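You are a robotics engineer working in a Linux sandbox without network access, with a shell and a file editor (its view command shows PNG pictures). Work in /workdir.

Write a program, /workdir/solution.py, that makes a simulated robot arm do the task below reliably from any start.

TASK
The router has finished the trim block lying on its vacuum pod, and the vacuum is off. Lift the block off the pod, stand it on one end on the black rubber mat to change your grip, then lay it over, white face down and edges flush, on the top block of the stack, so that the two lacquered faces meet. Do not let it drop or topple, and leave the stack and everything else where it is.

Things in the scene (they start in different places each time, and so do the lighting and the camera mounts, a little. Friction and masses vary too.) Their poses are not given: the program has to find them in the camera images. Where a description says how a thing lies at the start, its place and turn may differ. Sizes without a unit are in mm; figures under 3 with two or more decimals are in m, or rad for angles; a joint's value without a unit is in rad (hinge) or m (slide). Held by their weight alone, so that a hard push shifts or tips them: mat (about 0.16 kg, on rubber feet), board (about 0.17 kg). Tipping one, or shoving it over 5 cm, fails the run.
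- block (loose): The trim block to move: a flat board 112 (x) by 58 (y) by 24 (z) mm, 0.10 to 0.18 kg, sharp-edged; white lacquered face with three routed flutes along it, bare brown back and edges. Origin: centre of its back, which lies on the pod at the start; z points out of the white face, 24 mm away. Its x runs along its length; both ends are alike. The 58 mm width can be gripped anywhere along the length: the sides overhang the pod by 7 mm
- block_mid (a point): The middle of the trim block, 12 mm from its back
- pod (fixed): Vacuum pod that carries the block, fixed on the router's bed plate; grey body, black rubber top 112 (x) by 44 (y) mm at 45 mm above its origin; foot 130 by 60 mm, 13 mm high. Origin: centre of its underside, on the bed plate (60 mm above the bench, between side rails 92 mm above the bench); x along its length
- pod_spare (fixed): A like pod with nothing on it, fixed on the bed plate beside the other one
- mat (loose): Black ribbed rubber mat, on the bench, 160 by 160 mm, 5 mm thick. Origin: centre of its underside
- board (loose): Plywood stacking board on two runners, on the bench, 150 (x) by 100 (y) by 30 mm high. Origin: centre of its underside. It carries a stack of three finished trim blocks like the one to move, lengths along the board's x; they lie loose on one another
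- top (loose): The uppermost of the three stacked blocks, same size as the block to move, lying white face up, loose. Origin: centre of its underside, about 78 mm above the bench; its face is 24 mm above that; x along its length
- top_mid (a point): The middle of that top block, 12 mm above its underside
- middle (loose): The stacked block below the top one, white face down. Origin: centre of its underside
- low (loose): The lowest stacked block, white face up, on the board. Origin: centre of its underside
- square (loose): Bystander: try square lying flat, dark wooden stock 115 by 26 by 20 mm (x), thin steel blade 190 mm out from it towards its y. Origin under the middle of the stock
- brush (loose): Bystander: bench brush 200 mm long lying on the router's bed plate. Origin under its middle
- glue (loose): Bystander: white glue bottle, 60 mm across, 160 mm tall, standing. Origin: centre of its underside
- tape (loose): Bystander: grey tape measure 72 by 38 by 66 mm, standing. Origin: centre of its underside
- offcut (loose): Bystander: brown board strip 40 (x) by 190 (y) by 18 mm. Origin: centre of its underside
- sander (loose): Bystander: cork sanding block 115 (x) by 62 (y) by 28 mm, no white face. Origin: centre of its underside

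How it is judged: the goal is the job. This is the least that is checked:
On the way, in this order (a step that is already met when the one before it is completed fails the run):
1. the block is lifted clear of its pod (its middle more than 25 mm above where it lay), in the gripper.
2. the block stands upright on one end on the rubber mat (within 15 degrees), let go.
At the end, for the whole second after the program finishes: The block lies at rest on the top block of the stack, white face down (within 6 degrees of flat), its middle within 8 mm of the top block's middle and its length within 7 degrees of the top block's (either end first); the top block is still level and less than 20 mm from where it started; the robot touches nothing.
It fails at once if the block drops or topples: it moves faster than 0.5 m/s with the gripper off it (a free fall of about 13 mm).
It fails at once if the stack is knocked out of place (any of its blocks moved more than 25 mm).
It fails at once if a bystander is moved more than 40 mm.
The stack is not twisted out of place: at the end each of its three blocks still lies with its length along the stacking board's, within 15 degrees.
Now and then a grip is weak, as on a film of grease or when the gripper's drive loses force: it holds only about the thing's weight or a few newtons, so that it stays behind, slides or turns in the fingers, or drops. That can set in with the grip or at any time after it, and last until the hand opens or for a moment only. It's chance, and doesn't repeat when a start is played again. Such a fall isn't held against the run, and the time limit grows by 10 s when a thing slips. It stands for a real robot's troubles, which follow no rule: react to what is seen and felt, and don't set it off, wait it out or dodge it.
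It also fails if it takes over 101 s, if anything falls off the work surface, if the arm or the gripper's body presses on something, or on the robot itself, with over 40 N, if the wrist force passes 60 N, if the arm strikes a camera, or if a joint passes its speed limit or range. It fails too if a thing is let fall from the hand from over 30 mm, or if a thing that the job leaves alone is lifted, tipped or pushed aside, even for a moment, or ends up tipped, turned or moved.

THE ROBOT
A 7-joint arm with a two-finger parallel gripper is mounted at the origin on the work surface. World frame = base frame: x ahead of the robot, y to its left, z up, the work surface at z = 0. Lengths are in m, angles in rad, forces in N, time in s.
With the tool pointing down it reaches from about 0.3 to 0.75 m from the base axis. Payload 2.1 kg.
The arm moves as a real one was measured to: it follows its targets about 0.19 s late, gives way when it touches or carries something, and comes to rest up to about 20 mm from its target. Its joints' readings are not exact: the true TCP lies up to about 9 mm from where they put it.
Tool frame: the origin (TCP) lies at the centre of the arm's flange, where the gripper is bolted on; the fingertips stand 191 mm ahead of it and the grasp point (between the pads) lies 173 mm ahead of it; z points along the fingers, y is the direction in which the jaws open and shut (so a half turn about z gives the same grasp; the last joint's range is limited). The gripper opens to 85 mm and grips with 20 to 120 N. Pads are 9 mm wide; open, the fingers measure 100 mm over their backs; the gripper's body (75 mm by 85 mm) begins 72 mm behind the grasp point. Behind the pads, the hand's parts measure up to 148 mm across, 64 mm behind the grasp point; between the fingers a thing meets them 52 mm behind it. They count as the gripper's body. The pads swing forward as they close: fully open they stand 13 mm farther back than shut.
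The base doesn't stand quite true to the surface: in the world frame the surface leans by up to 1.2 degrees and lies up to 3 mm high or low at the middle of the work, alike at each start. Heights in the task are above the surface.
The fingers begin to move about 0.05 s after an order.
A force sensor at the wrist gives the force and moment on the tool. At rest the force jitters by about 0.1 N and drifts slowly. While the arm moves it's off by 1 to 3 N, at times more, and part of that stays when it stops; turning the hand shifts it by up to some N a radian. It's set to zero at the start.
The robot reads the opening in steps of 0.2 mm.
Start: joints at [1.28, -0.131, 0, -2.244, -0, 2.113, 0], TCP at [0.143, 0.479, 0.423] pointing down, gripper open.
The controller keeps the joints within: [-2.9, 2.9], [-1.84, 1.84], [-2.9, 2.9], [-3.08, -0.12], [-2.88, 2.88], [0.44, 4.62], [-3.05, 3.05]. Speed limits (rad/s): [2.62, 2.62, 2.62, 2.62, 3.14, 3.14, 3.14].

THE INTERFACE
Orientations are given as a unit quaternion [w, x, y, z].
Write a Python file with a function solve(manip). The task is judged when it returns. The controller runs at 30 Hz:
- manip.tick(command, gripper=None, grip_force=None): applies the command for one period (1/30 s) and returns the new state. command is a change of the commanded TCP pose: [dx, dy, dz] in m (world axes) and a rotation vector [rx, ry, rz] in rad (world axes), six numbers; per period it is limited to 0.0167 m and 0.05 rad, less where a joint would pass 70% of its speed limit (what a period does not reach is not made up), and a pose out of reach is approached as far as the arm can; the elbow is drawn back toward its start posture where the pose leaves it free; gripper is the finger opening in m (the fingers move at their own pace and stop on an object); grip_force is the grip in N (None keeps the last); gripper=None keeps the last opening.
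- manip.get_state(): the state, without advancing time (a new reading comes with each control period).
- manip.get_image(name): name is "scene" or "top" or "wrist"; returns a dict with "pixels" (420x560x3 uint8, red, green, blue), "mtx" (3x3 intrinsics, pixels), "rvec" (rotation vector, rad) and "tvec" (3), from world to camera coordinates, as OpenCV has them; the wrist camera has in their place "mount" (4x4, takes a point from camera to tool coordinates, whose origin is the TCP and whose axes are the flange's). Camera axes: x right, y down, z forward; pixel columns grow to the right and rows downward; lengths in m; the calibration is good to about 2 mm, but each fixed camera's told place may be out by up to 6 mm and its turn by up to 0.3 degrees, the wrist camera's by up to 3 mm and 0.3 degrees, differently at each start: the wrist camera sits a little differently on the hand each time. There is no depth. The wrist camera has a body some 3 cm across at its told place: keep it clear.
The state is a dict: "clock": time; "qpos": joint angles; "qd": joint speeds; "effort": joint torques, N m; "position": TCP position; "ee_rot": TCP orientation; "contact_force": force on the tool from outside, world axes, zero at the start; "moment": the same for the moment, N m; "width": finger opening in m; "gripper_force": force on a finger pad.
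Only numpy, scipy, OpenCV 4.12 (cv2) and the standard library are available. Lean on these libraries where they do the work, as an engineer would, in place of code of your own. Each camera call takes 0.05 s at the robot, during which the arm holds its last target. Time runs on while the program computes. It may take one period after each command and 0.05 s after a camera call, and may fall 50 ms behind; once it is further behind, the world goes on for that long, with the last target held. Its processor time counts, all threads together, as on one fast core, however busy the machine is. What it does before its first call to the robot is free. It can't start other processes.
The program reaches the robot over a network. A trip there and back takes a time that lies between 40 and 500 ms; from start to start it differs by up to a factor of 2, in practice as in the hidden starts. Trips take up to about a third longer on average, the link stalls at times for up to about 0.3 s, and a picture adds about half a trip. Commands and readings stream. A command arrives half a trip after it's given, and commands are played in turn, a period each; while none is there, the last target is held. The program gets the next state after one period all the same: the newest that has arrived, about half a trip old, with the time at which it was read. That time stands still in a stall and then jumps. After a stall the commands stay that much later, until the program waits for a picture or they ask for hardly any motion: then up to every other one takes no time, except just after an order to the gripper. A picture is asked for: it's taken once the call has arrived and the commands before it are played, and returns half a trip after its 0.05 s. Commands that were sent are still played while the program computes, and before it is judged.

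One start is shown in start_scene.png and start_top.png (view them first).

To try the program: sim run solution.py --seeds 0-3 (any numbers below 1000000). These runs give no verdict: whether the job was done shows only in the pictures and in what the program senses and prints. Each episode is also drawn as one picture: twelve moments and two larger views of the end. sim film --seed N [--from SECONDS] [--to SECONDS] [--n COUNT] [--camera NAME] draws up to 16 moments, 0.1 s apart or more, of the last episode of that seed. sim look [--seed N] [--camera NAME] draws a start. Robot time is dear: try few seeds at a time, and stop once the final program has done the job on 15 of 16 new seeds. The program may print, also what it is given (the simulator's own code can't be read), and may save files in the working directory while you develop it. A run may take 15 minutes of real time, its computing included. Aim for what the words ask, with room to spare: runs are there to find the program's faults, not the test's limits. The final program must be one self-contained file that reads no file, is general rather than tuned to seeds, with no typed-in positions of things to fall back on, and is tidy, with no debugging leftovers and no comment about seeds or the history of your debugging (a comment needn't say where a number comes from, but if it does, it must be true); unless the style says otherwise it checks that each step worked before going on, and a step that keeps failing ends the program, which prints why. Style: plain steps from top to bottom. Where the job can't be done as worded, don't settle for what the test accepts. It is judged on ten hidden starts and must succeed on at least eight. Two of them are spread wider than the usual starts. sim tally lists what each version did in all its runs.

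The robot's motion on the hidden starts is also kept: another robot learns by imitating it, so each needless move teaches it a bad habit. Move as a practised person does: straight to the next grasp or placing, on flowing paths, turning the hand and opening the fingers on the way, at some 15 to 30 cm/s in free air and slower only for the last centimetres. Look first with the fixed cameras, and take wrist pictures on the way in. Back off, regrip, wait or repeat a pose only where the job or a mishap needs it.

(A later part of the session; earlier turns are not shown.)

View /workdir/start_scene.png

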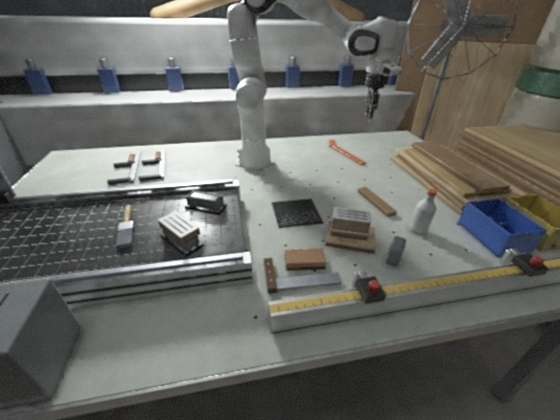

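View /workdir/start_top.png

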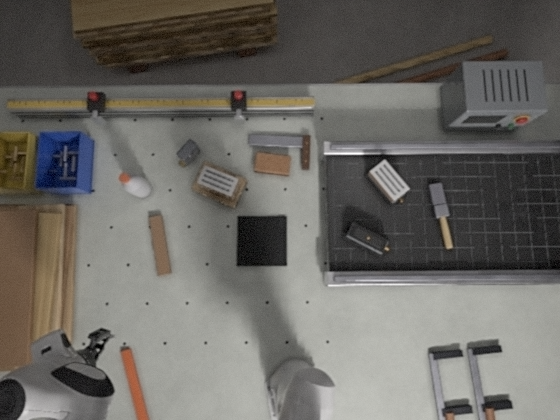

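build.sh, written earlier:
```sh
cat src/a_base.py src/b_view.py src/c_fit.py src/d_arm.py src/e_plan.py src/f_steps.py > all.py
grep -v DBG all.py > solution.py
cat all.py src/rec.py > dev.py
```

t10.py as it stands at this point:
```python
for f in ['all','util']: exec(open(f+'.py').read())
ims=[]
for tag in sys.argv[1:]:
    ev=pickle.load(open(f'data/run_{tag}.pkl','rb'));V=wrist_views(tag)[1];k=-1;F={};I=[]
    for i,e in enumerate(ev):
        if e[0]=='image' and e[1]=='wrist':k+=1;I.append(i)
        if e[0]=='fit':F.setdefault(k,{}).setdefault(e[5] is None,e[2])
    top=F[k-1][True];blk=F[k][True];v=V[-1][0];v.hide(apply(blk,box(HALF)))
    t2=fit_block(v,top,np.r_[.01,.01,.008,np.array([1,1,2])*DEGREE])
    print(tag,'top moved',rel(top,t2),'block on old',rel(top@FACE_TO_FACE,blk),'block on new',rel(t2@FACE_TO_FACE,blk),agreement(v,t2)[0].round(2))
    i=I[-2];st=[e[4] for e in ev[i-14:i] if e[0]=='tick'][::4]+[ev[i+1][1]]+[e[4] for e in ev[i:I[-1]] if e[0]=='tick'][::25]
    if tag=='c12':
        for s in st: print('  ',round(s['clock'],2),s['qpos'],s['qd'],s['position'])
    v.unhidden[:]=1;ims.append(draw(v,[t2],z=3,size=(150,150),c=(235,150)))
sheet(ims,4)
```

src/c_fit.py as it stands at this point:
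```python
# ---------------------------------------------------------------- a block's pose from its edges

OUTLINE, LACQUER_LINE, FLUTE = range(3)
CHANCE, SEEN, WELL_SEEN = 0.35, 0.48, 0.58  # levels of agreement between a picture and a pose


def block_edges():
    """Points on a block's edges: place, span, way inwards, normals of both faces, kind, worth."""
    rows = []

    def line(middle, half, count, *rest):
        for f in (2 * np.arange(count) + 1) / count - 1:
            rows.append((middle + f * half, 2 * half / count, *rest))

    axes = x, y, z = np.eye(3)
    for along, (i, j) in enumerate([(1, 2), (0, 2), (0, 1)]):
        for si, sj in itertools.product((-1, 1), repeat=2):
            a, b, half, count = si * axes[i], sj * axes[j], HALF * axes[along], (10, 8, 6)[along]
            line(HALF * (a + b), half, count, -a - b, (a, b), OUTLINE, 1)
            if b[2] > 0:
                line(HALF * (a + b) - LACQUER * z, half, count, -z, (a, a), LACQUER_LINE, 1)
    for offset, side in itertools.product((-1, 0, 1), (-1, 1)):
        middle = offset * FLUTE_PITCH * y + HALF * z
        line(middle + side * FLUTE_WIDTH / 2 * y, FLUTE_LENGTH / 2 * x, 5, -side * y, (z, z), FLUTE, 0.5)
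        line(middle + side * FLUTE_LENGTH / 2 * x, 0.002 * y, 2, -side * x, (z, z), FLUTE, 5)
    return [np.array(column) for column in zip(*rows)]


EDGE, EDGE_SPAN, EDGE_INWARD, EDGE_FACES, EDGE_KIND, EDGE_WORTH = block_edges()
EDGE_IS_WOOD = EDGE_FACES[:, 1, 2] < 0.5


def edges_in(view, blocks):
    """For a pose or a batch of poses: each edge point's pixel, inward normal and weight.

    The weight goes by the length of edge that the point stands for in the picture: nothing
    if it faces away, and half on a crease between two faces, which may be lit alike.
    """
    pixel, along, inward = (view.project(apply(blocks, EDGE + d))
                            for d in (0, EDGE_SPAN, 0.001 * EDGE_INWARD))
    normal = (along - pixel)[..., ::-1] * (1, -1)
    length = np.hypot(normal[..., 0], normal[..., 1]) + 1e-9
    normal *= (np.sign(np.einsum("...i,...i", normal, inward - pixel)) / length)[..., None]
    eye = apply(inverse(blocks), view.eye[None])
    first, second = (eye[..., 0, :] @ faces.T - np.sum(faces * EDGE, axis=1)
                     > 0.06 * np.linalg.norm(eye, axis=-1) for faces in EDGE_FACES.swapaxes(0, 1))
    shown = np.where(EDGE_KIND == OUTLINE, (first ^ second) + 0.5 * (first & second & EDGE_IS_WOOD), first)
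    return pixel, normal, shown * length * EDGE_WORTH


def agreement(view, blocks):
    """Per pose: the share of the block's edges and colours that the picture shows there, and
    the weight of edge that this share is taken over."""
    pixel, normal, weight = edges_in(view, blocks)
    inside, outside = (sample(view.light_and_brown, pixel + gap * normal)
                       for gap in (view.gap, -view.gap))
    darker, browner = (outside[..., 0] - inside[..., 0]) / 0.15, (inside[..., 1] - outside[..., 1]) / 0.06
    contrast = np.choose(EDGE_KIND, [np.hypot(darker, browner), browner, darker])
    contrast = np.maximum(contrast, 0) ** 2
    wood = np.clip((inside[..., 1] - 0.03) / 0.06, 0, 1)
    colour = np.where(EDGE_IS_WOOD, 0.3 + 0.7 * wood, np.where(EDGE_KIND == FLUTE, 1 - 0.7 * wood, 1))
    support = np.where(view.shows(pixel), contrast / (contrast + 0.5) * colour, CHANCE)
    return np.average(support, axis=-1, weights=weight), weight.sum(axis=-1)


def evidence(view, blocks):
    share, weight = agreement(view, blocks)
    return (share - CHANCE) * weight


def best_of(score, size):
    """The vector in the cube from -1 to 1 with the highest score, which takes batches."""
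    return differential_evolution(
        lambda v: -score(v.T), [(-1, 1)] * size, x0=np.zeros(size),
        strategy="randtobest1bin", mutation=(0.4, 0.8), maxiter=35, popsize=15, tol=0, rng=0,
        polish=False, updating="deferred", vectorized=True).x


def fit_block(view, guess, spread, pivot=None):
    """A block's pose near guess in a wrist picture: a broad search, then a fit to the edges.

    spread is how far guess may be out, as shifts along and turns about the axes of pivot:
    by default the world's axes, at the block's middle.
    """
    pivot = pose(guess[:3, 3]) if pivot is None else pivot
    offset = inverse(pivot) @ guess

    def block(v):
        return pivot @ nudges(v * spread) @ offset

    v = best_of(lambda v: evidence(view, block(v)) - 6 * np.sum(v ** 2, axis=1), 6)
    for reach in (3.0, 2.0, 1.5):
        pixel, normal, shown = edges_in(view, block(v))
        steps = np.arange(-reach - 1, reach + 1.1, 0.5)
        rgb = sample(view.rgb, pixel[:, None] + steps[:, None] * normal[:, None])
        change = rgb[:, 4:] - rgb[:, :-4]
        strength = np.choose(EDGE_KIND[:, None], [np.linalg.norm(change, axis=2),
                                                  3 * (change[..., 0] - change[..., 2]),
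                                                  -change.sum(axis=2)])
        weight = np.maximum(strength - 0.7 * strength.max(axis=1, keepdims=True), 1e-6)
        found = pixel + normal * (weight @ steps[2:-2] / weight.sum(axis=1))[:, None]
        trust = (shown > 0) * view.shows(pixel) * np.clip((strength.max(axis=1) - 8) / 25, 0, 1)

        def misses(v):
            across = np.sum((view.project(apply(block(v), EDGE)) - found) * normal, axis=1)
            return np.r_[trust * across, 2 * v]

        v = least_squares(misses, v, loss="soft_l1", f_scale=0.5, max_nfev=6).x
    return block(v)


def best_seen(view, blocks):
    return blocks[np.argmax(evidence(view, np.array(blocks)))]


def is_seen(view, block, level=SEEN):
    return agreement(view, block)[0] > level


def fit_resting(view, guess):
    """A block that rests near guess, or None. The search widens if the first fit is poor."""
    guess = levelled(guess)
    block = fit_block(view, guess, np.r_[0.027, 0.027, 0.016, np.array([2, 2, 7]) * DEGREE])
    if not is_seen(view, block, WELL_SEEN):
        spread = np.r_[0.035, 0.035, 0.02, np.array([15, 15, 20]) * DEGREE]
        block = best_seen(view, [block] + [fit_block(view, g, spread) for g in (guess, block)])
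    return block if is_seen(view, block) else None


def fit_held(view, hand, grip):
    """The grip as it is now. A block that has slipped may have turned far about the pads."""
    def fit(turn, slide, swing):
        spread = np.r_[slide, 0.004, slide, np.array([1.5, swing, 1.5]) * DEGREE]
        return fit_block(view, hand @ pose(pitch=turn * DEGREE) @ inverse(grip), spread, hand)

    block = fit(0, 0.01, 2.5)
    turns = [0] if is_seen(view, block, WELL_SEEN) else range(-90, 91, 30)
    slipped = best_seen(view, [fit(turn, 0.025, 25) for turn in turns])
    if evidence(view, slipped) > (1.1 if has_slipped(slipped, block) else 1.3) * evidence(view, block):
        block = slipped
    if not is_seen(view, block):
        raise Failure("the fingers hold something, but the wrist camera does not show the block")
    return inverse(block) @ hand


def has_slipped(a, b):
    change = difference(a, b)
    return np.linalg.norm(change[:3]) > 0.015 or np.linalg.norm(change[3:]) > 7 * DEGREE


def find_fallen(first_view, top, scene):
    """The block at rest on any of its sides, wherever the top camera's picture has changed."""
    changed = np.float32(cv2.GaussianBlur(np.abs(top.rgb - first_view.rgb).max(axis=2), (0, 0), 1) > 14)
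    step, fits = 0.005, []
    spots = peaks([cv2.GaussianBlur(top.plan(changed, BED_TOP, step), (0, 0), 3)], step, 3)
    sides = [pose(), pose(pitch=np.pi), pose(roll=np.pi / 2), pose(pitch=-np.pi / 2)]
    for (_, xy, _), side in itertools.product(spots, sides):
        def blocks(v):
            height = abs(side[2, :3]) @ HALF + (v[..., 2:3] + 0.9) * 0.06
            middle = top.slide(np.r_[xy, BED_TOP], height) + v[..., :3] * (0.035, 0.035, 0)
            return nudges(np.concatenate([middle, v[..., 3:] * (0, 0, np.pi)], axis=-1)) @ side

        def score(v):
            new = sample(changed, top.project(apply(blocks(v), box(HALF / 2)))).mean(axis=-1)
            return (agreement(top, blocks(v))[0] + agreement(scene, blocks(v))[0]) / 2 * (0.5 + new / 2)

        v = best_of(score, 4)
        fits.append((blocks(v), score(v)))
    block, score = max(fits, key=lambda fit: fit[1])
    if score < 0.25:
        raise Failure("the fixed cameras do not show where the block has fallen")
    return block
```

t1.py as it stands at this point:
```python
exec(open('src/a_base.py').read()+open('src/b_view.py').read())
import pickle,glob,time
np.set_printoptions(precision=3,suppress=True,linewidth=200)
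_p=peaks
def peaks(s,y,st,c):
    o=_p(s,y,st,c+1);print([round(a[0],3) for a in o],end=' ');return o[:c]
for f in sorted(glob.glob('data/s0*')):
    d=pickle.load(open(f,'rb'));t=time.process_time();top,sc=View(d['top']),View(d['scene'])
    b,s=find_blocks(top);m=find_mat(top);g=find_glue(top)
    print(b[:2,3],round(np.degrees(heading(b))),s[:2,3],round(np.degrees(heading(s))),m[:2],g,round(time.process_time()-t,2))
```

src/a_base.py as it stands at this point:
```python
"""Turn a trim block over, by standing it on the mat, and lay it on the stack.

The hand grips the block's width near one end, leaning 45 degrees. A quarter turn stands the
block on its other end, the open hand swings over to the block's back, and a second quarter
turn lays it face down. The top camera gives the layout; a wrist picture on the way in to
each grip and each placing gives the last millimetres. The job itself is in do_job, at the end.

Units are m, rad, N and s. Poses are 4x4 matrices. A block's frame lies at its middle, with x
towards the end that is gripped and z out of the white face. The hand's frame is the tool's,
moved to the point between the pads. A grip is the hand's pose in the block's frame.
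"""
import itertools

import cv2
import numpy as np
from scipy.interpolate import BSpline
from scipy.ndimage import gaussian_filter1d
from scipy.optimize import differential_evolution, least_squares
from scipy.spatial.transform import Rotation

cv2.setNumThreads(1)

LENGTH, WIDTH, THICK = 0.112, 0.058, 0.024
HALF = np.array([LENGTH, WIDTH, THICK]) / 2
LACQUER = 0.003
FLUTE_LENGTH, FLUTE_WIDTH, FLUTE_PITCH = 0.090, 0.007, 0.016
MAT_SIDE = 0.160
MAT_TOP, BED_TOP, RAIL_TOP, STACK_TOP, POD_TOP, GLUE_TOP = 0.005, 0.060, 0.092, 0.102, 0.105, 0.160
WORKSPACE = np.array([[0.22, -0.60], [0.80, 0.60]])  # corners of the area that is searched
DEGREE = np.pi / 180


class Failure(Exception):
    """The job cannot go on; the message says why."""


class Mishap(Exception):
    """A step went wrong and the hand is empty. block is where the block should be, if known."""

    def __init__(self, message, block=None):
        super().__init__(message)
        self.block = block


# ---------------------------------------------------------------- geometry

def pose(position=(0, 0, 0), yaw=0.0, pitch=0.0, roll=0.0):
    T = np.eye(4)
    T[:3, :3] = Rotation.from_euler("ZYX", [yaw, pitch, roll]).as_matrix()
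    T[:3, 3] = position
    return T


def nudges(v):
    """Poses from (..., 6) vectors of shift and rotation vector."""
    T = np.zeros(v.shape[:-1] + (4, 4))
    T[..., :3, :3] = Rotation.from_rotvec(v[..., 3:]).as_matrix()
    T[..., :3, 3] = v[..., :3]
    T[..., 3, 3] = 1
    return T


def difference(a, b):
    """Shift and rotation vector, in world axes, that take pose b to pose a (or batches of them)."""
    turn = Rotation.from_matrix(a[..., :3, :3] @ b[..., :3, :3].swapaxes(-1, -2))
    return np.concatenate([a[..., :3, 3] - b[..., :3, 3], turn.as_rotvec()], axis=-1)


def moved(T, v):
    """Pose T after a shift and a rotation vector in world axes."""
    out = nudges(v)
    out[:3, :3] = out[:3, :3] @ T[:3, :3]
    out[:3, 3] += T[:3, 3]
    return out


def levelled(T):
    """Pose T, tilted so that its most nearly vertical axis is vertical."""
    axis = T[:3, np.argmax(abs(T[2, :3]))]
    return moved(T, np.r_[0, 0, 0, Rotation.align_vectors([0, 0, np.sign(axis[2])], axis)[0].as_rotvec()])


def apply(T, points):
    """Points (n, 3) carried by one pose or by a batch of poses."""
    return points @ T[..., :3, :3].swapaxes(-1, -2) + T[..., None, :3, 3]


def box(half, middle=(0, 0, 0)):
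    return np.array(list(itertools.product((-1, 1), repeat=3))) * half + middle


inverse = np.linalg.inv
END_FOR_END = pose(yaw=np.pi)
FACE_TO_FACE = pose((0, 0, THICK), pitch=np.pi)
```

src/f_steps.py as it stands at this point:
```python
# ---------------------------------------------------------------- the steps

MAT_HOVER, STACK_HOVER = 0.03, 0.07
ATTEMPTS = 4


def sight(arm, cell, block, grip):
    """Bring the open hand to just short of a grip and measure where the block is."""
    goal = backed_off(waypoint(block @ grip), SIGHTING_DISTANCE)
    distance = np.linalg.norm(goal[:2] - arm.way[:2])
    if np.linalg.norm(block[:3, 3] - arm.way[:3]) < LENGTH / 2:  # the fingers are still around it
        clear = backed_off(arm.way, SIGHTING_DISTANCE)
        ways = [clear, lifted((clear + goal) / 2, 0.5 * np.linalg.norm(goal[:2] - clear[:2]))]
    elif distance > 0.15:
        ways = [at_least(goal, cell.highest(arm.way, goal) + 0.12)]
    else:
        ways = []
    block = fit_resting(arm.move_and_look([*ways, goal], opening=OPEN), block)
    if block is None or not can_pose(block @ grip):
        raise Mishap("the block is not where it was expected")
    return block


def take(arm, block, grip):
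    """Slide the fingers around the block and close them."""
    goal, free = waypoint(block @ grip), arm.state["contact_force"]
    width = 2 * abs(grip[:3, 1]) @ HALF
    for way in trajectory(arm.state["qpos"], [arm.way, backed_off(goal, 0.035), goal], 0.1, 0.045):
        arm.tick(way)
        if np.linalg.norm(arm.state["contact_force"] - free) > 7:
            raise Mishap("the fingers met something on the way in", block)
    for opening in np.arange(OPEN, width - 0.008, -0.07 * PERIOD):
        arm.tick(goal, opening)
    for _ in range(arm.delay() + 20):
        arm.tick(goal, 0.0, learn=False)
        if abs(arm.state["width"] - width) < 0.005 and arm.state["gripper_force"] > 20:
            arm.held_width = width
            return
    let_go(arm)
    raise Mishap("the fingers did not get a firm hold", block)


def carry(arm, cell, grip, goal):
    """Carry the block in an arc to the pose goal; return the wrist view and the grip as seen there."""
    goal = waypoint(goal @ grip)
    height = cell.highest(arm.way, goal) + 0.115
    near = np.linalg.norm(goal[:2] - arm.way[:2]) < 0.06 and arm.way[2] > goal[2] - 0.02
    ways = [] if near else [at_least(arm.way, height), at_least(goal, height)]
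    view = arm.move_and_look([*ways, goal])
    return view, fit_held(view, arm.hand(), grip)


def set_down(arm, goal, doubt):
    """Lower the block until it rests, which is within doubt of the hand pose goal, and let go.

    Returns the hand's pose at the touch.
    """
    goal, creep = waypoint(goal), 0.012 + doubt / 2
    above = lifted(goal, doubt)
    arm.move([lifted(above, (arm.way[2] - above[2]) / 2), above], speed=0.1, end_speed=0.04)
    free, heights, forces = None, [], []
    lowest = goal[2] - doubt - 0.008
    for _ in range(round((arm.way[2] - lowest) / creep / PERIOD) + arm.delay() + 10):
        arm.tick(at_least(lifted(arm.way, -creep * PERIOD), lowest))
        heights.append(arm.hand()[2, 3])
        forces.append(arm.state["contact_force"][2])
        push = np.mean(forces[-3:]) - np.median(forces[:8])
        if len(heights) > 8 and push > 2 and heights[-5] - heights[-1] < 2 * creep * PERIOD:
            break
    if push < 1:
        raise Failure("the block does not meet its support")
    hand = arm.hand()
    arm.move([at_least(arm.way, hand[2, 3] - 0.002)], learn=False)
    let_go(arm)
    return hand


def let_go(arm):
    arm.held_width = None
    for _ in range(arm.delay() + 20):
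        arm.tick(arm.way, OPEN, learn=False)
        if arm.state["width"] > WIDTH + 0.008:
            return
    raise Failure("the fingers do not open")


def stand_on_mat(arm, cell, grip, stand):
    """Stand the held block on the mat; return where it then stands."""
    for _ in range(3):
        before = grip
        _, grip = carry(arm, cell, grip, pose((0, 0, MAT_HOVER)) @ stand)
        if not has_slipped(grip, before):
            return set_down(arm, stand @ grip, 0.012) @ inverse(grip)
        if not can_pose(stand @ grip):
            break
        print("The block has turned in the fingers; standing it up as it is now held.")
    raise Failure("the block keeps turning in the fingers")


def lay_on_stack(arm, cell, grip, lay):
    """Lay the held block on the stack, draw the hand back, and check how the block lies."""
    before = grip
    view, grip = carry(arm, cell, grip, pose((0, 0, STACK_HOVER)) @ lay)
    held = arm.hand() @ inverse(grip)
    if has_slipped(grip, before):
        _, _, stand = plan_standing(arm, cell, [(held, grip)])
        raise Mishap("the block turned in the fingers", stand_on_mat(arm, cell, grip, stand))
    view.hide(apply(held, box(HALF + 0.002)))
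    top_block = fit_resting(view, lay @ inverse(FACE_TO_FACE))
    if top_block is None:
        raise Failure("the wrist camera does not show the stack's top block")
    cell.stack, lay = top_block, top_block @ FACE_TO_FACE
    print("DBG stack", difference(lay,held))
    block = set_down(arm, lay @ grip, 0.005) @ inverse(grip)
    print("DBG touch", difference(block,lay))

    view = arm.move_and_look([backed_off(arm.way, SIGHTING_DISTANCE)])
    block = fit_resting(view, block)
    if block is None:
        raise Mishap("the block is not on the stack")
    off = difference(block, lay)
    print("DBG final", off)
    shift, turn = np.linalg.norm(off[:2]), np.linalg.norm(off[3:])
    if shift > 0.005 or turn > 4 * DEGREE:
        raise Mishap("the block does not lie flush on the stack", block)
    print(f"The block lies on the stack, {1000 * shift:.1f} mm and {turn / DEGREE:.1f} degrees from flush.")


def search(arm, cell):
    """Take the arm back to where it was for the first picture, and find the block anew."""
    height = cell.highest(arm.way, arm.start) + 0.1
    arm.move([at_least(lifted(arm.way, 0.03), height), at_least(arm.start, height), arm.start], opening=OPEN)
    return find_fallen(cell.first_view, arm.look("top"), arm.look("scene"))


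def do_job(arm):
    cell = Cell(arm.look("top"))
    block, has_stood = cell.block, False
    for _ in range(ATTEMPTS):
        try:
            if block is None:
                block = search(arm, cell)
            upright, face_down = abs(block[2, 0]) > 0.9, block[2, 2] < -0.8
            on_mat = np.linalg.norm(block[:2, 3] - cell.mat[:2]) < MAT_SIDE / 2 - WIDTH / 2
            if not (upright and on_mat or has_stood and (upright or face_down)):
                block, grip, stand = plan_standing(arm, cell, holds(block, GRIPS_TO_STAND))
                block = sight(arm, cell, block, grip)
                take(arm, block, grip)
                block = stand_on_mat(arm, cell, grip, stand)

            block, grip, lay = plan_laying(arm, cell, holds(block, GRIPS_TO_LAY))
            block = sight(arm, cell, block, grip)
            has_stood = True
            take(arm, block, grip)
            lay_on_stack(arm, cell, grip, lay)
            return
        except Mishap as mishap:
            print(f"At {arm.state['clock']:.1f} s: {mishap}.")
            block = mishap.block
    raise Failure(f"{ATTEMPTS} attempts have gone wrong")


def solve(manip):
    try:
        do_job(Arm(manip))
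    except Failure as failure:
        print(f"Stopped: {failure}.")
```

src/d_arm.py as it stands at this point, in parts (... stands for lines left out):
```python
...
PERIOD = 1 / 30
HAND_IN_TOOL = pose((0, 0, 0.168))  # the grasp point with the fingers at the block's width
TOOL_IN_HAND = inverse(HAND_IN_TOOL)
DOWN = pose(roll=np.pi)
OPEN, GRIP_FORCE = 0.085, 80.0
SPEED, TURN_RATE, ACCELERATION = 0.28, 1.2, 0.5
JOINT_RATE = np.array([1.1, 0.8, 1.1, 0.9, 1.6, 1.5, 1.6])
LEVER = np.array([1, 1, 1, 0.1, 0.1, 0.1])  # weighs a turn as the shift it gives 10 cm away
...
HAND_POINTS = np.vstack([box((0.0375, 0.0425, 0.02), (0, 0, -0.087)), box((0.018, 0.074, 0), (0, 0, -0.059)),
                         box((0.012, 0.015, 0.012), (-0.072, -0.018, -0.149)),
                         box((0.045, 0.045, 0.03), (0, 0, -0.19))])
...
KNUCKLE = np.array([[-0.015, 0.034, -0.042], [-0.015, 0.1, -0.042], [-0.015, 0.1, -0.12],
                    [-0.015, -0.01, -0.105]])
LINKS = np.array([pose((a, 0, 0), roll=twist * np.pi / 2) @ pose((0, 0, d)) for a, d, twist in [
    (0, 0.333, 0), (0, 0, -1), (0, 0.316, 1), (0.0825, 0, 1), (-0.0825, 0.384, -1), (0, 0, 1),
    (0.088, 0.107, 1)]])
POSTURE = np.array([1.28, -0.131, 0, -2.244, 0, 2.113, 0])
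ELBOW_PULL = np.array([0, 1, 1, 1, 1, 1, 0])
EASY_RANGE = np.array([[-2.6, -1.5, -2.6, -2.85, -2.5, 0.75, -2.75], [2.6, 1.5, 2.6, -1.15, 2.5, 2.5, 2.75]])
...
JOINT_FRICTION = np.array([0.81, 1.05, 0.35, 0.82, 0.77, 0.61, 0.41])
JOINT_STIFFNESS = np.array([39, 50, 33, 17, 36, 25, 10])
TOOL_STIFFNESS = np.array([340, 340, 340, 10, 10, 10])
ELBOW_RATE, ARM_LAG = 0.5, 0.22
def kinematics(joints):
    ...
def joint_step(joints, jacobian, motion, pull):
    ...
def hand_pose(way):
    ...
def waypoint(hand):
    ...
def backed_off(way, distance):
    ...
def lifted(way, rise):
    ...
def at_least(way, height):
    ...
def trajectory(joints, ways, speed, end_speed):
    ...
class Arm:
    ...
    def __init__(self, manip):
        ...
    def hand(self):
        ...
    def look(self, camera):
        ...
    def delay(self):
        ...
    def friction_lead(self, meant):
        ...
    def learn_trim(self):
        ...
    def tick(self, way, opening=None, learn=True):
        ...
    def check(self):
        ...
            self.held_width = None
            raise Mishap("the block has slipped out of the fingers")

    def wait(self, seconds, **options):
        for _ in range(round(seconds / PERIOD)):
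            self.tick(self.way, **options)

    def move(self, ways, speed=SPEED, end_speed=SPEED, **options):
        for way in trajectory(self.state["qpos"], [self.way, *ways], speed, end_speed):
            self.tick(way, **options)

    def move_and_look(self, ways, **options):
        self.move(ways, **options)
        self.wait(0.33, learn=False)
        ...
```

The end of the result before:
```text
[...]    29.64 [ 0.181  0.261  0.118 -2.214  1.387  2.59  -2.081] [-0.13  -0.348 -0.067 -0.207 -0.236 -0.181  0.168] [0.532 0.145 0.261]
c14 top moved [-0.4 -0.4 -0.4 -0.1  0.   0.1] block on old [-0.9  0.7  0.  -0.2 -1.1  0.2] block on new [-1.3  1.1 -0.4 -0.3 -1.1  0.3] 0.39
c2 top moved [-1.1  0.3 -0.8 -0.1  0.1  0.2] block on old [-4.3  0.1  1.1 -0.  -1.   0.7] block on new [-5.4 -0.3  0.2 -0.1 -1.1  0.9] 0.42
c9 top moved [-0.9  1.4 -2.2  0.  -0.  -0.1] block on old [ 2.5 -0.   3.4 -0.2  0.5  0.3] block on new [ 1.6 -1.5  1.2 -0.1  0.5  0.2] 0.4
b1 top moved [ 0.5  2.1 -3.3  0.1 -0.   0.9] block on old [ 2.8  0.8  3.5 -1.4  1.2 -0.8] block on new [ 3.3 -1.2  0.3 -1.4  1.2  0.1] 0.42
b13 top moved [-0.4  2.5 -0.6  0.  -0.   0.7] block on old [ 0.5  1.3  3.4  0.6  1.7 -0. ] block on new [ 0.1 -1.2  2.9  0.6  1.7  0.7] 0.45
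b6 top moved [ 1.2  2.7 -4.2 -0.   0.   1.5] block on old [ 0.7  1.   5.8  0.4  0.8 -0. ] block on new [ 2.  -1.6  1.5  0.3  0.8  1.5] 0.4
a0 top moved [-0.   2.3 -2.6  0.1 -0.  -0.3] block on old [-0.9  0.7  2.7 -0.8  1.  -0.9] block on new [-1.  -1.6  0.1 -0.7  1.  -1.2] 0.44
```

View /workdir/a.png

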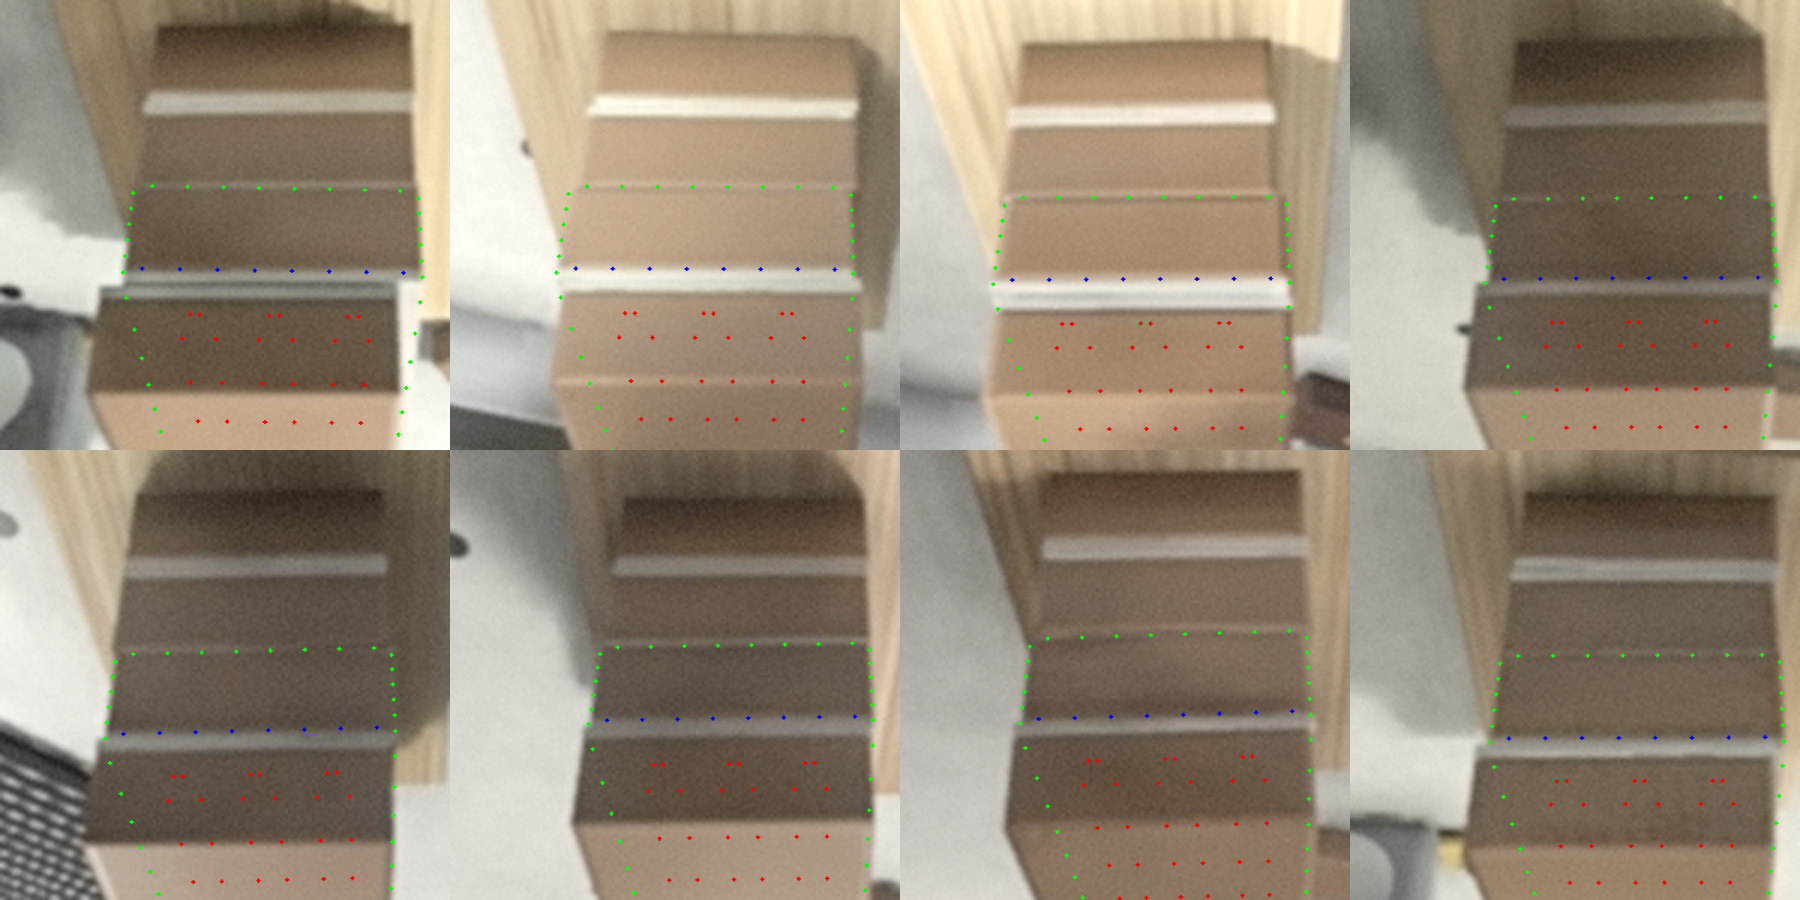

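```bash
cd /workdir; python3 - <<'E'
s=open('t10.py').read()
s=s.replace("    v.unhidden[:]=1;ims.append(draw(v,[t2],z=3,size=(150,150),c=(235,150)))","""    v.unhidden[:]=1;b2=fit_block(v,t2@FACE_TO_FACE,np.r_[.012,.012,.0001,1e-3,1e-3,6*DEGREE],t2@FACE_TO_FACE);print('      constrained',rel(t2@FACE_TO_FACE,b2),agreement(v,b2)[0].round(2))
    ims.append(draw(v,[b2],z=4,size=(130,190),c=(235,190)))""").replace("tag=='c12'","0")
open('t10.py','w').write(s)
E
python3 t10.py c12 c14 c2 c9 b1 b13 b6 a0
```

View /workdir/a.png

```text
c12 top moved [-2.6  1.4 -2.5 -0.4  0.1 -2. ] block on old [ 0.5 -1.4  3.7  0.2  0.5 -0.1] block on new [-2.1 -2.9  1.2 -0.2  0.4 -2.1] 0.48
      constrained [-0.7 -2.7  0.  -0.   0.  -2.2] 0.77
c14 top moved [-0.4 -0.4 -0.4 -0.1  0.   0.1] block on old [-0.9  0.7  0.  -0.2 -1.1  0.2] block on new [-1.3  1.1 -0.4 -0.3 -1.1  0.3] 0.39
      constrained [-2.   1.  -0.  -0.  -0.   0.4] 0.8
c2 top moved [-1.1  0.3 -0.8 -0.1  0.1  0.2] block on old [-4.3  0.1  1.1 -0.  -1.   0.7] block on new [-5.4 -0.3  0.2 -0.1 -1.1  0.9] 0.42
      constrained [-5.2 -0.3 -0.   0.  -0.   0.9] 0.81
c9 top moved [-0.9  1.4 -2.2  0.  -0.  -0.1] block on old [ 2.5 -0.   3.4 -0.2  0.5  0.3] block on new [ 1.6 -1.5  1.2 -0.1  0.5  0.2] 0.4
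      constrained [ 2.7 -1.2  0.  -0.   0.   0.2] 0.79
b1 top moved [ 0.5  2.1 -3.3  0.1 -0.   0.9] block on old [ 2.8  0.8  3.5 -1.4  1.2 -0.8] block on new [ 3.3 -1.2  0.3 -1.4  1.2  0.1] 0.42
      constrained [ 2.8 -1.3  0.  -0.   0.   0.2] 0.76
b13 top moved [-0.4  2.5 -0.6  0.  -0.   0.7] block on old [ 0.5  1.3  3.4  0.6  1.7 -0. ] block on new [ 0.1 -1.2  2.9  0.6  1.7  0.7] 0.45
      constrained [ 1.2 -0.3  0.  -0.  -0.  -0.3] 0.63
b6 top moved [ 1.2  2.7 -4.2 -0.   0.   1.5] block on old [ 0.7  1.   5.8  0.4  0.8 -0. ] block on new [ 2.  -1.6  1.5  0.3  0.8  1.5] 0.4
      constrained [ 3.2 -1.2  0.  -0.   0.   1.4] 0.79
a0 top moved [-0.   2.3 -2.6  0.1 -0.  -0.3] block on old [-0.9  0.7  2.7 -0.8  1.  -0.9] block on new [-1.  -1.6  0.1 -0.7  1.  -1.2] 0.44
      constrained [ 3.8 -1.7  0.  -0.   0.  -0.8] 0.79
```

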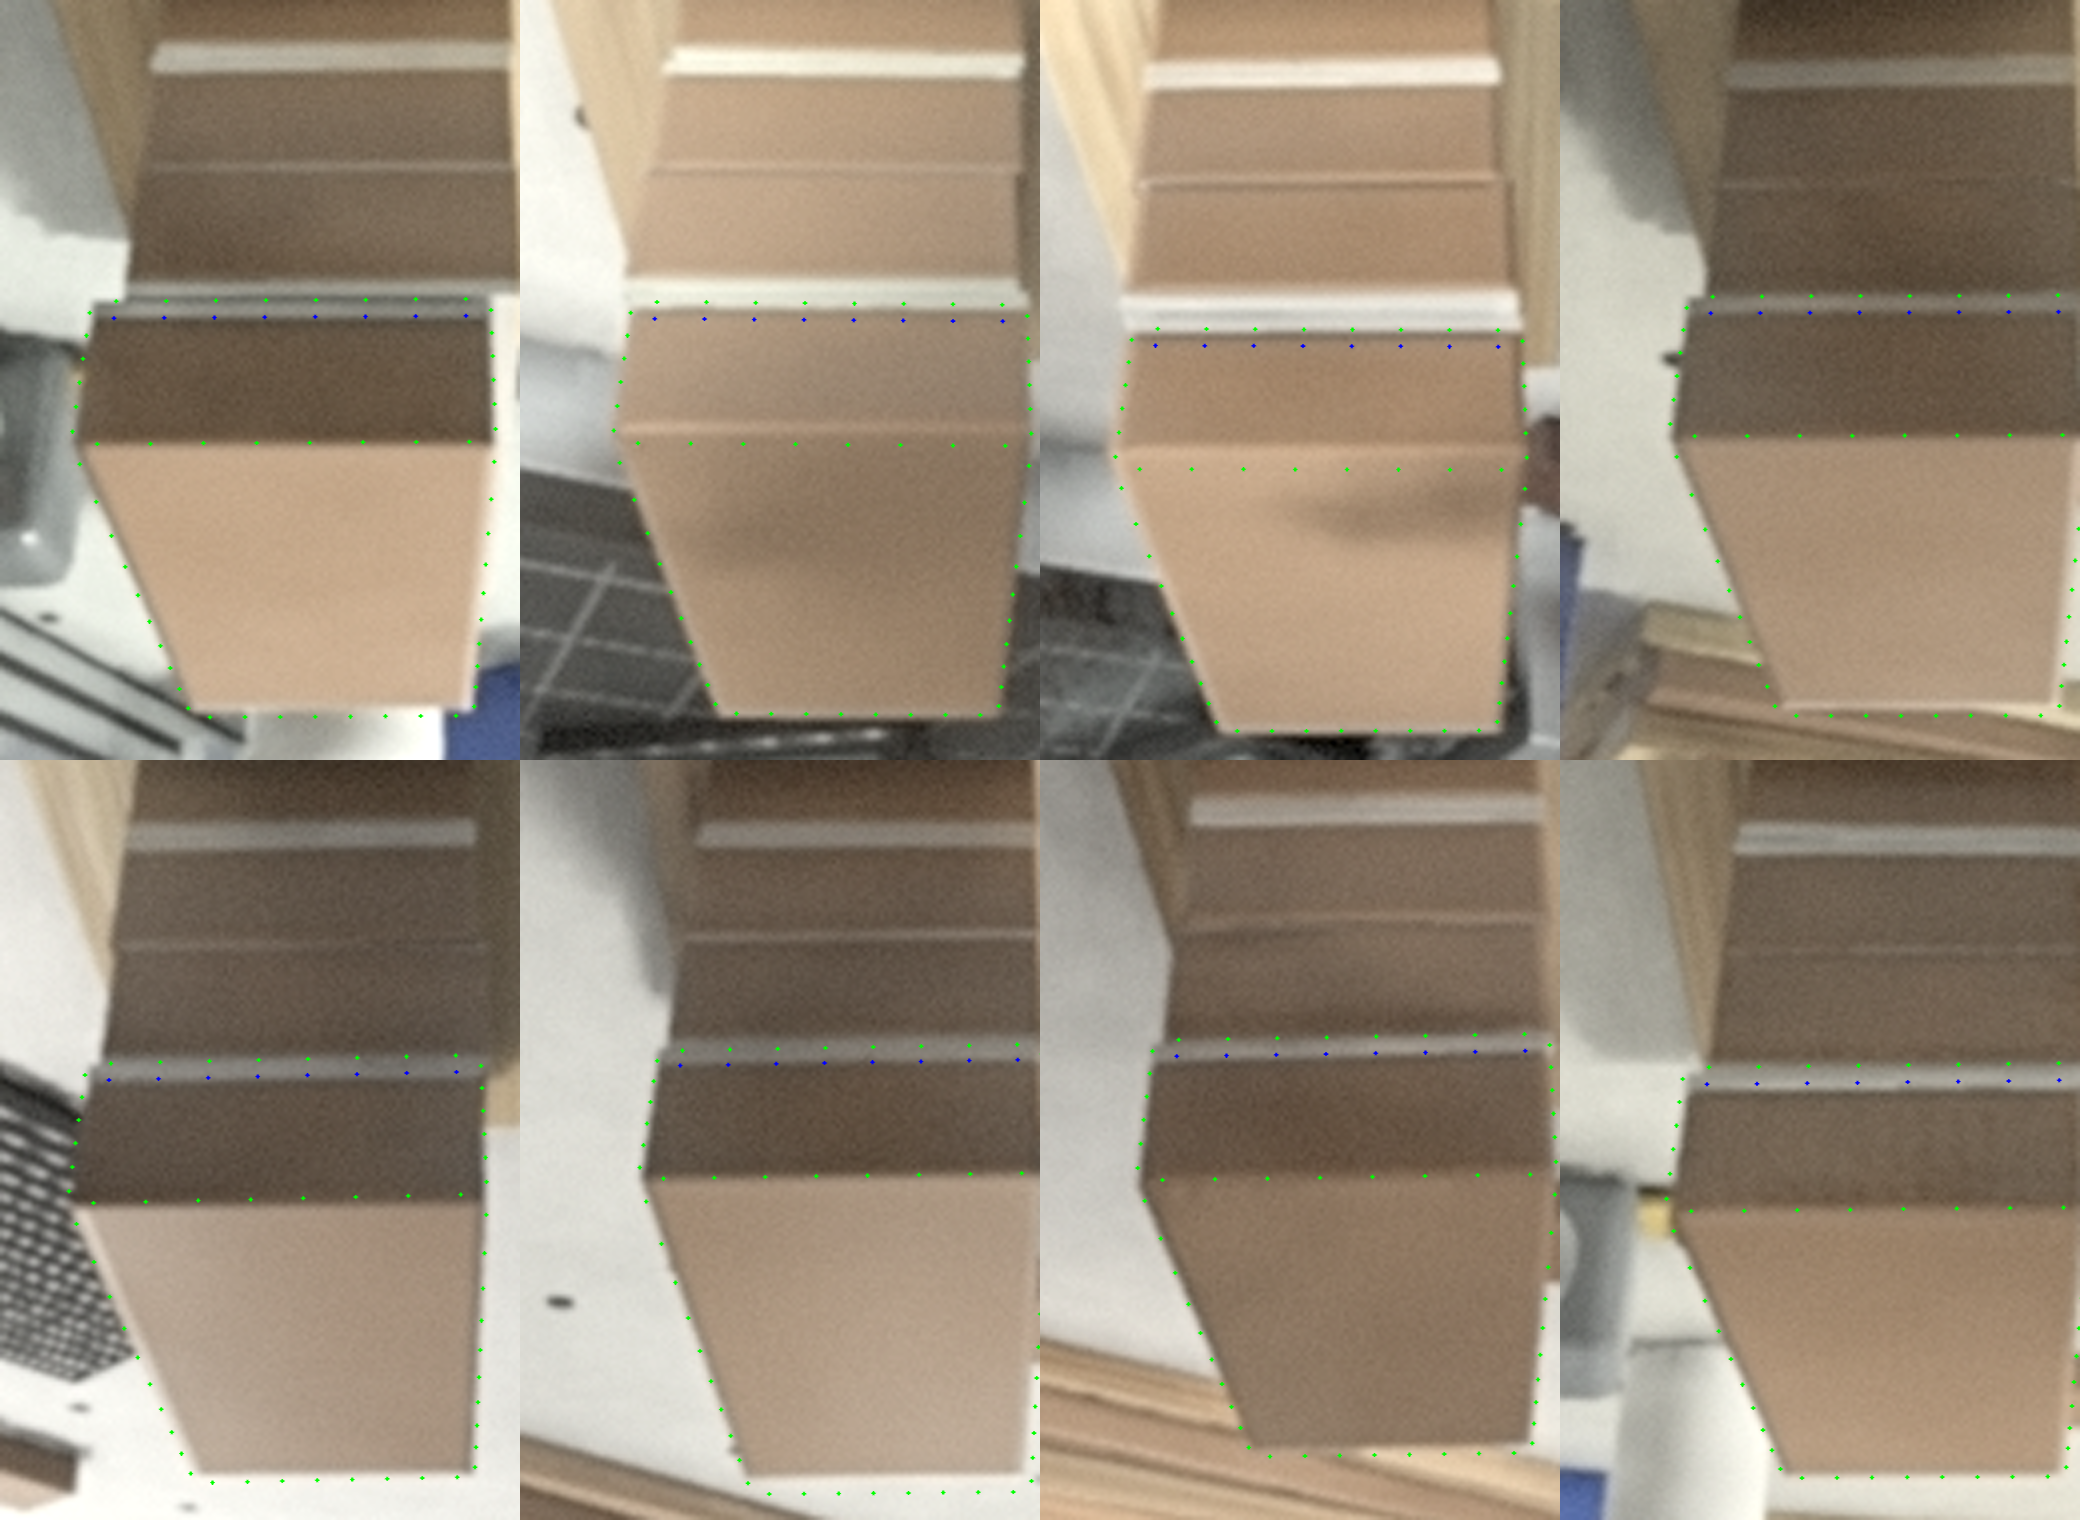

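```bash
cd /workdir; python3 - <<'E'
s=open('src/c_fit.py').read()
s=s.replace('np.where(EDGE_IS_WOOD, 0.3 + 0.7 * wood, np.where(EDGE_KIND == FLUTE, 1 - 0.7 * wood, 1))','np.where(EDGE_IS_WOOD, 0.3 + 0.7 * wood, 1 - 0.7 * wood)')
s=s.replace('''def has_slipped(''','''def fit_underneath(view, block, top_block):
    """The stack's top block, known to within millimetres, with block just above it or on it."""
    view = copy.deepcopy(view)
    view.hide(apply(block, box(HALF)))
    return fit_block(view, top_block, np.r_[0.007, 0.007, 0.005, np.array([0.5, 0.5, 3]) * DEGREE])


def has_slipped(''')
open('src/c_fit.py','w').write(s)
s=open('src/a_base.py').read()
s=s.replace('import itertools','import copy\nimport itertools')
open('src/a_base.py','w').write(s)

s=open('src/f_steps.py').read()
a=s.index('def carry');b=s.index('def search')
s=s[:a]+'''def carry(arm, cell, grip, goal):
    """Carry the block in an arc to the pose goal; return the wrist view and the grip seen there."""
    goal, start = waypoint(goal @ grip), arm.hand()
    height = cell.highest(arm.way, goal) + 0.115
    overhead = np.linalg.norm(goal[:2] - arm.way[:2]) < 0.06 and arm.way[2] > goal[2] - 0.02
    ways = [] if overhead else [at_least(arm.way, height), at_least(goal, height)]
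    try:
        view = arm.move_and_look([*ways, goal])
    except Mishap:
        if np.linalg.norm(difference(arm.hand(), start)[:3]) < 0.07:
            raise Mishap("the block has stayed behind", start @ inverse(grip))
        raise
    return view, fit_held(view, arm.hand(), grip)


def set_down(arm, grip, goal, doubt):
    """Lower the block until it rests, within doubt of the height of the pose goal, and let go.

    Returns the block's pose. A firm grip shows the touch as a push with the hand standing
    still; a weak one slides, and only the lasting push shows it.
    """
    goal, creep = waypoint(goal @ grip), (0.01 + 0.7 * doubt) * PERIOD
    above = lifted(goal, doubt)
    ways = list(arm.trajectory([lifted(above, (arm.way[2] - above[2]) / 2), above], 0.06, 0.03))
    ways += [lifted(above, -depth) for depth in np.arange(creep, 2 * doubt + 0.008, creep)]
    ways += ways[-1:] * (arm.delay() + 10)
    heights, forces = [], []
    for way in ways:
        arm.tick(way)
        heights.append(arm.hand()[2, 3])
        forces.append(arm.state["contact_force"][2])
        if len(forces) > 15 and heights[-1] < above[2] + 0.005:
            push = np.array(forces[-9:]) - np.median(forces[:-9])
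            if push[-3:].mean() > 2 and heights[-5] - heights[-1] < 2 * creep or push.min() > 1.2:
                break
    else:
        raise Failure("the block does not meet its support")
    hand = arm.hand()
    arm.move([at_least(arm.way, hand[2, 3] - 0.002)], learn=False)
    let_go(arm)
    return hand @ inverse(grip)


def let_go(arm):
    arm.held_width = None
    for _ in range(arm.delay() + 20):
        arm.tick(arm.way, OPEN, learn=False)
        if arm.state["width"] > WIDTH + 0.006:
            return
    raise Failure("the fingers do not open")


def stand_on_mat(arm, cell, grip, stand):
    """Stand the held block on the mat; return where it then stands."""
    for _ in range(3):
        before = grip
        _, grip = carry(arm, cell, grip, pose((0, 0, MAT_HOVER)) @ stand)
        if not has_slipped(grip, before):
            return levelled(set_down(arm, grip, stand, 0.011))
        if not can_pose(stand @ grip):
            break
        print("The block has moved in the fingers; standing it up as it is now held.")
    raise Failure("the block does not stay upright in the fingers")


def require_same_grip(arm, cell, grip, before):
    """A block that has moved in the fingers goes back on the mat, to be gripped afresh."""
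    if has_slipped(grip, before):
        _, _, stand = plan_standing(arm, cell, [(arm.hand() @ inverse(grip), grip)])
        raise Mishap("the block moved in the fingers", stand_on_mat(arm, cell, grip, stand))


def lay_on_stack(arm, cell, grip, lay):
    """Lay the held block on the stack's top block; return where it then lies."""
    view, seen = carry(arm, cell, grip, pose((0, 0, STACK_HOVER)) @ lay)
    require_same_grip(arm, cell, seen, grip)
    view.hide(apply(arm.hand() @ inverse(seen), box(HALF + 0.002)))
    cell.stack = fit_resting(view, lay @ inverse(FACE_TO_FACE))
    if cell.stack is None:
        raise Failure("the wrist camera does not show the stack's top block")

    close = lifted(waypoint(cell.stack @ FACE_TO_FACE @ seen), STACK_CLOSE)
    view = arm.move_and_look([lifted(close, 0.025), close], speed=0.15, end_speed=0.06)
    grip = fit_held(view, arm.hand(), seen)
    require_same_grip(arm, cell, grip, seen)
    cell.stack = fit_underneath(view, arm.hand() @ inverse(grip), cell.stack)
    return set_down(arm, grip, cell.stack @ FACE_TO_FACE, 0.004)


def check_flush(arm, cell, block):
    """Draw the hand back and compare the block with the one under it."""
    print("DBG touch", difference(block, cell.stack @ FACE_TO_FACE))
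    view = arm.move_and_look([backed_off(arm.way, SIGHTING_DISTANCE)])
    block = fit_resting(view, block)
    if block is None:
        raise Mishap("the block is not on the stack")
    cell.stack = fit_underneath(view, block, cell.stack)
    off = difference(block, cell.stack @ FACE_TO_FACE)
    print("DBG final", off)
    shift, turn = np.linalg.norm(off[:2]), np.linalg.norm(off[3:])
    if shift > 0.0055 or turn > 4.5 * DEGREE:
        raise Mishap("the block does not lie flush on the stack", block)
    print(f"The block lies on the stack, {1000 * shift:.1f} mm and {turn / DEGREE:.1f} degrees from flush.")


'''+s[b:]
s=s.replace('''            lay_on_stack(arm, cell, grip, lay)
''','''            block = lay_on_stack(arm, cell, grip, lay)
            check_flush(arm, cell, block)
''').replace('MAT_HOVER, STACK_HOVER = 0.03, 0.07','''MAT_HOVER = 0.03
STACK_HOVER = 0.07  # shows the top block's face, and clears it even if the block hangs down
STACK_CLOSE = 0.014''').replace('ATTEMPTS = 4','ATTEMPTS = 5')
s=s.replace('trajectory(arm.state["qpos"], [arm.way, backed_off(goal, 0.035), goal]','arm.trajectory([backed_off(goal, 0.035), goal]')
open('src/f_steps.py','w').write(s)
s=open('src/d_arm.py').read()
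s=s.replace('''    def move(self, ways, speed=SPEED, end_speed=SPEED, **options):
        for way in trajectory(self.state["qpos"], [self.way, *ways], speed, end_speed):''','''    def trajectory(self, ways, speed, end_speed):
        return trajectory(self.state["qpos"], [self.way, *ways], speed, end_speed)

    def move(self, ways, speed=SPEED, end_speed=SPEED, **options):
        for way in self.trajectory(ways, speed, end_speed):''')
open('src/d_arm.py','w').write(s)
E
sh build.sh; python3 t10.py c12 c14 c2 c9 b1 b13 b6 a0 | grep constr; sim run dev.py --seeds 4,5,7,8
```

```text
      constrained [-0.7 -3.   0.  -0.   0.  -1.7] 0.76
      constrained [-2.1  1.  -0.  -0.  -0.   0.4] 0.68
      constrained [-5.2 -0.3 -0.   0.  -0.   0.9] 0.69
      constrained [ 2.8 -1.3  0.  -0.   0.   0.2] 0.69
      constrained [ 2.8 -1.1  0.  -0.   0.  -0.1] 0.74
      constrained [ 1.1  0.1  0.  -0.  -0.  -0.8] 0.61
      constrained [ 3.  -0.4  0.  -0.   0.   0.3] 0.73
      constrained [ 3.9 -1.7  0.  -0.   0.  -0.8] 0.76
seed 4: ran (30.79 s, 2.01 s of it while the program computed)
  peaks (forces smoothed over 0.04 s; joint_speed as a share of its limit): {'wrist_N': 6.3, 'joint_speed': 0.46}
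  printed:
      fit rest 5.2 0.84 601 [  1.5 -10.3   7.3] [0.7 1.1 0.5]
      fit held 10.7 0.68 534 [-2.7 -0.5 -3.6] [-0.3  1.   0. ]
      fit held 10.7 0.68 535 [-2.8 -0.6 -3.7] [-0.3  1.2 -0. ]
      fit rest 16.9 0.81 257 [ 6.9 -6.  -0.1] [-0.4  1.2 -0.5]
      fit held 22.4 0.67 225 [-7.6  0.6 -2.3] [-0.2 -3.2 -1.1]
      fit held 22.4 0.67 226 [-7.6  0.2 -2.8] [ 0.1 -3.7 -0.7]
      fit rest 22.4 0.65 311 [-5.6 -7.3 -0.9] [-0.  -0.1 -0.6]
      fit held 24.6 0.68 234 [ 0.  -1.   0.4] [0.9 0.3 1.2]
      fit held 24.6 0.67 235 [ 0.5 -0.  -3.9] [ 0.6 -4.3  0.2]
      fit rest 24.6 0.51 161 [ 0.3  0.5 -0.8] [-0.  -0.  -0.7]
    DBG touch [-0.0002 -0.0004 -0.      0.0004  0.0004 -0.0013]
      fit rest 29.1 0.72 196 [1.5 0.6 2.6] [0.2 0.5 0. ]
      fit rest 29.1 0.39 32 [-1.5  1.4 -0.8] [-0.   0.   0.6]
    DBG final [ 0.0005  0.     -0.0019 -0.0087 -0.0082 -0.0122]
    The block lies on the stack, 0.5 mm and 1.0 degrees from flush.
    TAG 41655
seed 5: ran (32.07 s, 1.94 s of it while the program computed)
  peaks (forces smoothed over 0.04 s; joint_speed as a share of its limit): {'wrist_N': 5.71, 'joint_speed': 0.49}
  printed:
      fit rest 5.1 0.9 684 [ 0.7 -8.9 10.2] [0.  1.1 1.7]
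      fit held 11.7 0.7 562 [-1.8  0.2 -4.8] [-0.1  0.5  0.6]
      fit held 11.7 0.7 565 [-1.8  0.2 -4.8] [-0.1  0.6  0.6]
      fit rest 18.1 0.81 263 [ 8.5 -6.4 -2.1] [-0.6  0.5 -0.1]
      fit held 23.6 0.8 319 [-3.4  1.3 -0.6] [ 0.3 -1.8 -1.2]
      fit held 23.6 0.8 319 [-3.4  1.3 -0.6] [ 0.3 -1.9 -1.2]
      fit rest 23.6 0.67 344 [-5.1 -1.8  2.5] [ 1.3 -0.8  3.4]
      fit held 25.8 0.82 332 [-0.2 -0.2  0.8] [0.2 0.6 0.1]
      fit held 25.8 0.82 332 [-0.2 -0.2  0.8] [0.2 0.6 0.1]
      fit rest 25.8 0.55 204 [ 0.5  0.4 -2.4] [-0.1  0.   0.1]
    DBG touch [ 0.0011 -0.0002  0.0003  0.0018 -0.0005  0.0018]
      fit rest 30.3 0.81 249 [0.5 1.2 0.6] [-1.  -2.   0.1]
      fit rest 30.3 0.42 58 [ 0.   0.6 -1.2] [-0.  -0.  -1.2]
    DBG final [ 0.0006 -0.0008  0.0009  0.0209 -0.0005  0.0196]
    The block lies on the stack, 1.0 mm and 1.6 degrees from flush.
    TAG 38129
seed 7: ran (31.3 s, 1.74 s of it while the program computed)
  peaks (forces smoothed over 0.04 s; joint_speed as a share of its limit): {'wrist_N': 9.37, 'joint_speed': 0.5}
  printed:
      fit rest 5.3 0.88 653 [ 2.8 -9.9  7.5] [0.3 1.  0.5]
      fit held 10.8 0.75 648 [-1.  -1.3 -1.6] [0.1 0.9 0. ]
      fit held 10.8 0.75 647 [-0.9 -1.3 -1.6] [0.1 0.9 0. ]
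      fit rest 17.5 0.81 274 [ 7.3 -6.6 -5.5] [-0.1  0.6 -0.5]
      fit held 22.9 0.76 288 [-6.9 -0.3 -0.3] [ 0.6 -2.2 -1.5]
      fit held 22.9 0.76 287 [-6.9 -0.2 -0.4] [ 0.5 -2.3 -1.6]
      fit rest 22.9 0.61 268 [-1.4 -7.2  3.3] [-0.3  0.2  1.9]
      fit held 25.1 0.74 273 [0.1 0.1 0.1] [-0.1  0.3 -0.1]
      fit held 25.1 0.74 273 [0.2 0.1 0.1] [-0.1  0.3 -0.1]
      fit rest 25.1 0.53 179 [0.9 0.5 0.5] [-0.   0.1  0. ]
    DBG touch [ 0.0005  0.0005 -0.0005  0.0039 -0.003  -0.002 ]
      fit rest 29.6 0.74 208 [ 2.  -0.2  3. ] [ 0.4 -0.4  0.8]
      fit rest 29.6 0.4 44 [-1.5  1.3 -2. ] [-0.  0. -1.]
    DBG final [ 0.0019 -0.0002 -0.0014  0.0104 -0.0018  0.0017]
    The block lies on the stack, 1.9 mm and 0.6 degrees from flush.
    TAG 37133
seed 8: ran (30.44 s, 2.22 s of it while the program computed)
  peaks (forces smoothed over 0.04 s; joint_speed as a share of its limit): {'wrist_N': 4.6, 'joint_speed': 0.47}
  printed:
      fit rest 5.5 0.87 647 [ 6.2 -8.6  7.9] [0.5 0.8 0. ]
      fit held 10.8 0.77 671 [-1.8 -1.  -2.1] [-0.1  0.1 -0.3]
      fit held 10.8 0.77 672 [-1.8 -1.  -2.2] [-0.1  0.2 -0.3]
      fit rest 16.8 0.81 253 [ 3.1 -6.3 -4.3] [-0.   1.2 -0.1]
      fit held 22.2 0.7 251 [-1.9 -0.7 -2.1] [ 0.4 -1.6 -1.2]
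      fit held 22.2 0.7 252 [-1.9 -0.7 -2.2] [ 0.4 -1.6 -1.2]
      fit rest 22.2 0.7 354 [ 1.7 -3.5  1.3] [-0.1 -1.4  1.2]
      fit held 24.3 0.76 295 [ 0.  -0.1  0.5] [0.1 0.6 0.2]
      fit held 24.3 0.76 295 [ 0.  -0.1  0.5] [0.1 0.6 0.2]
      fit rest 24.3 0.64 305 [-0.9  0.1  1.8] [-0.   0.  -0.5]
    DBG touch [-0.0009  0.0001 -0.0001  0.0008 -0.0007 -0.0004]
      fit rest 28.7 0.87 279 [ 1.7 -0.   3.9] [-0.3  0.6  0.1]
      fit rest 28.7 0.51 129 [-1.5  1.2 -0.8] [-0.  -0.  -0.1]
    DBG final [ 0.0003  0.0001 -0.0031 -0.0341  0.0012 -0.0006]
    The block lies on the stack, 0.3 mm and 2.0 degrees from flush.
    TAG 6181
seed 4 drawn, picture: /workdir/pics/film_36_4.png
seed 5 drawn, picture: /workdir/pics/film_36_5.png
seed 7 drawn, picture: /workdir/pics/film_36_7.png
seed 8 drawn, picture: /workdir/pics/film_36_8.png
4 run
```

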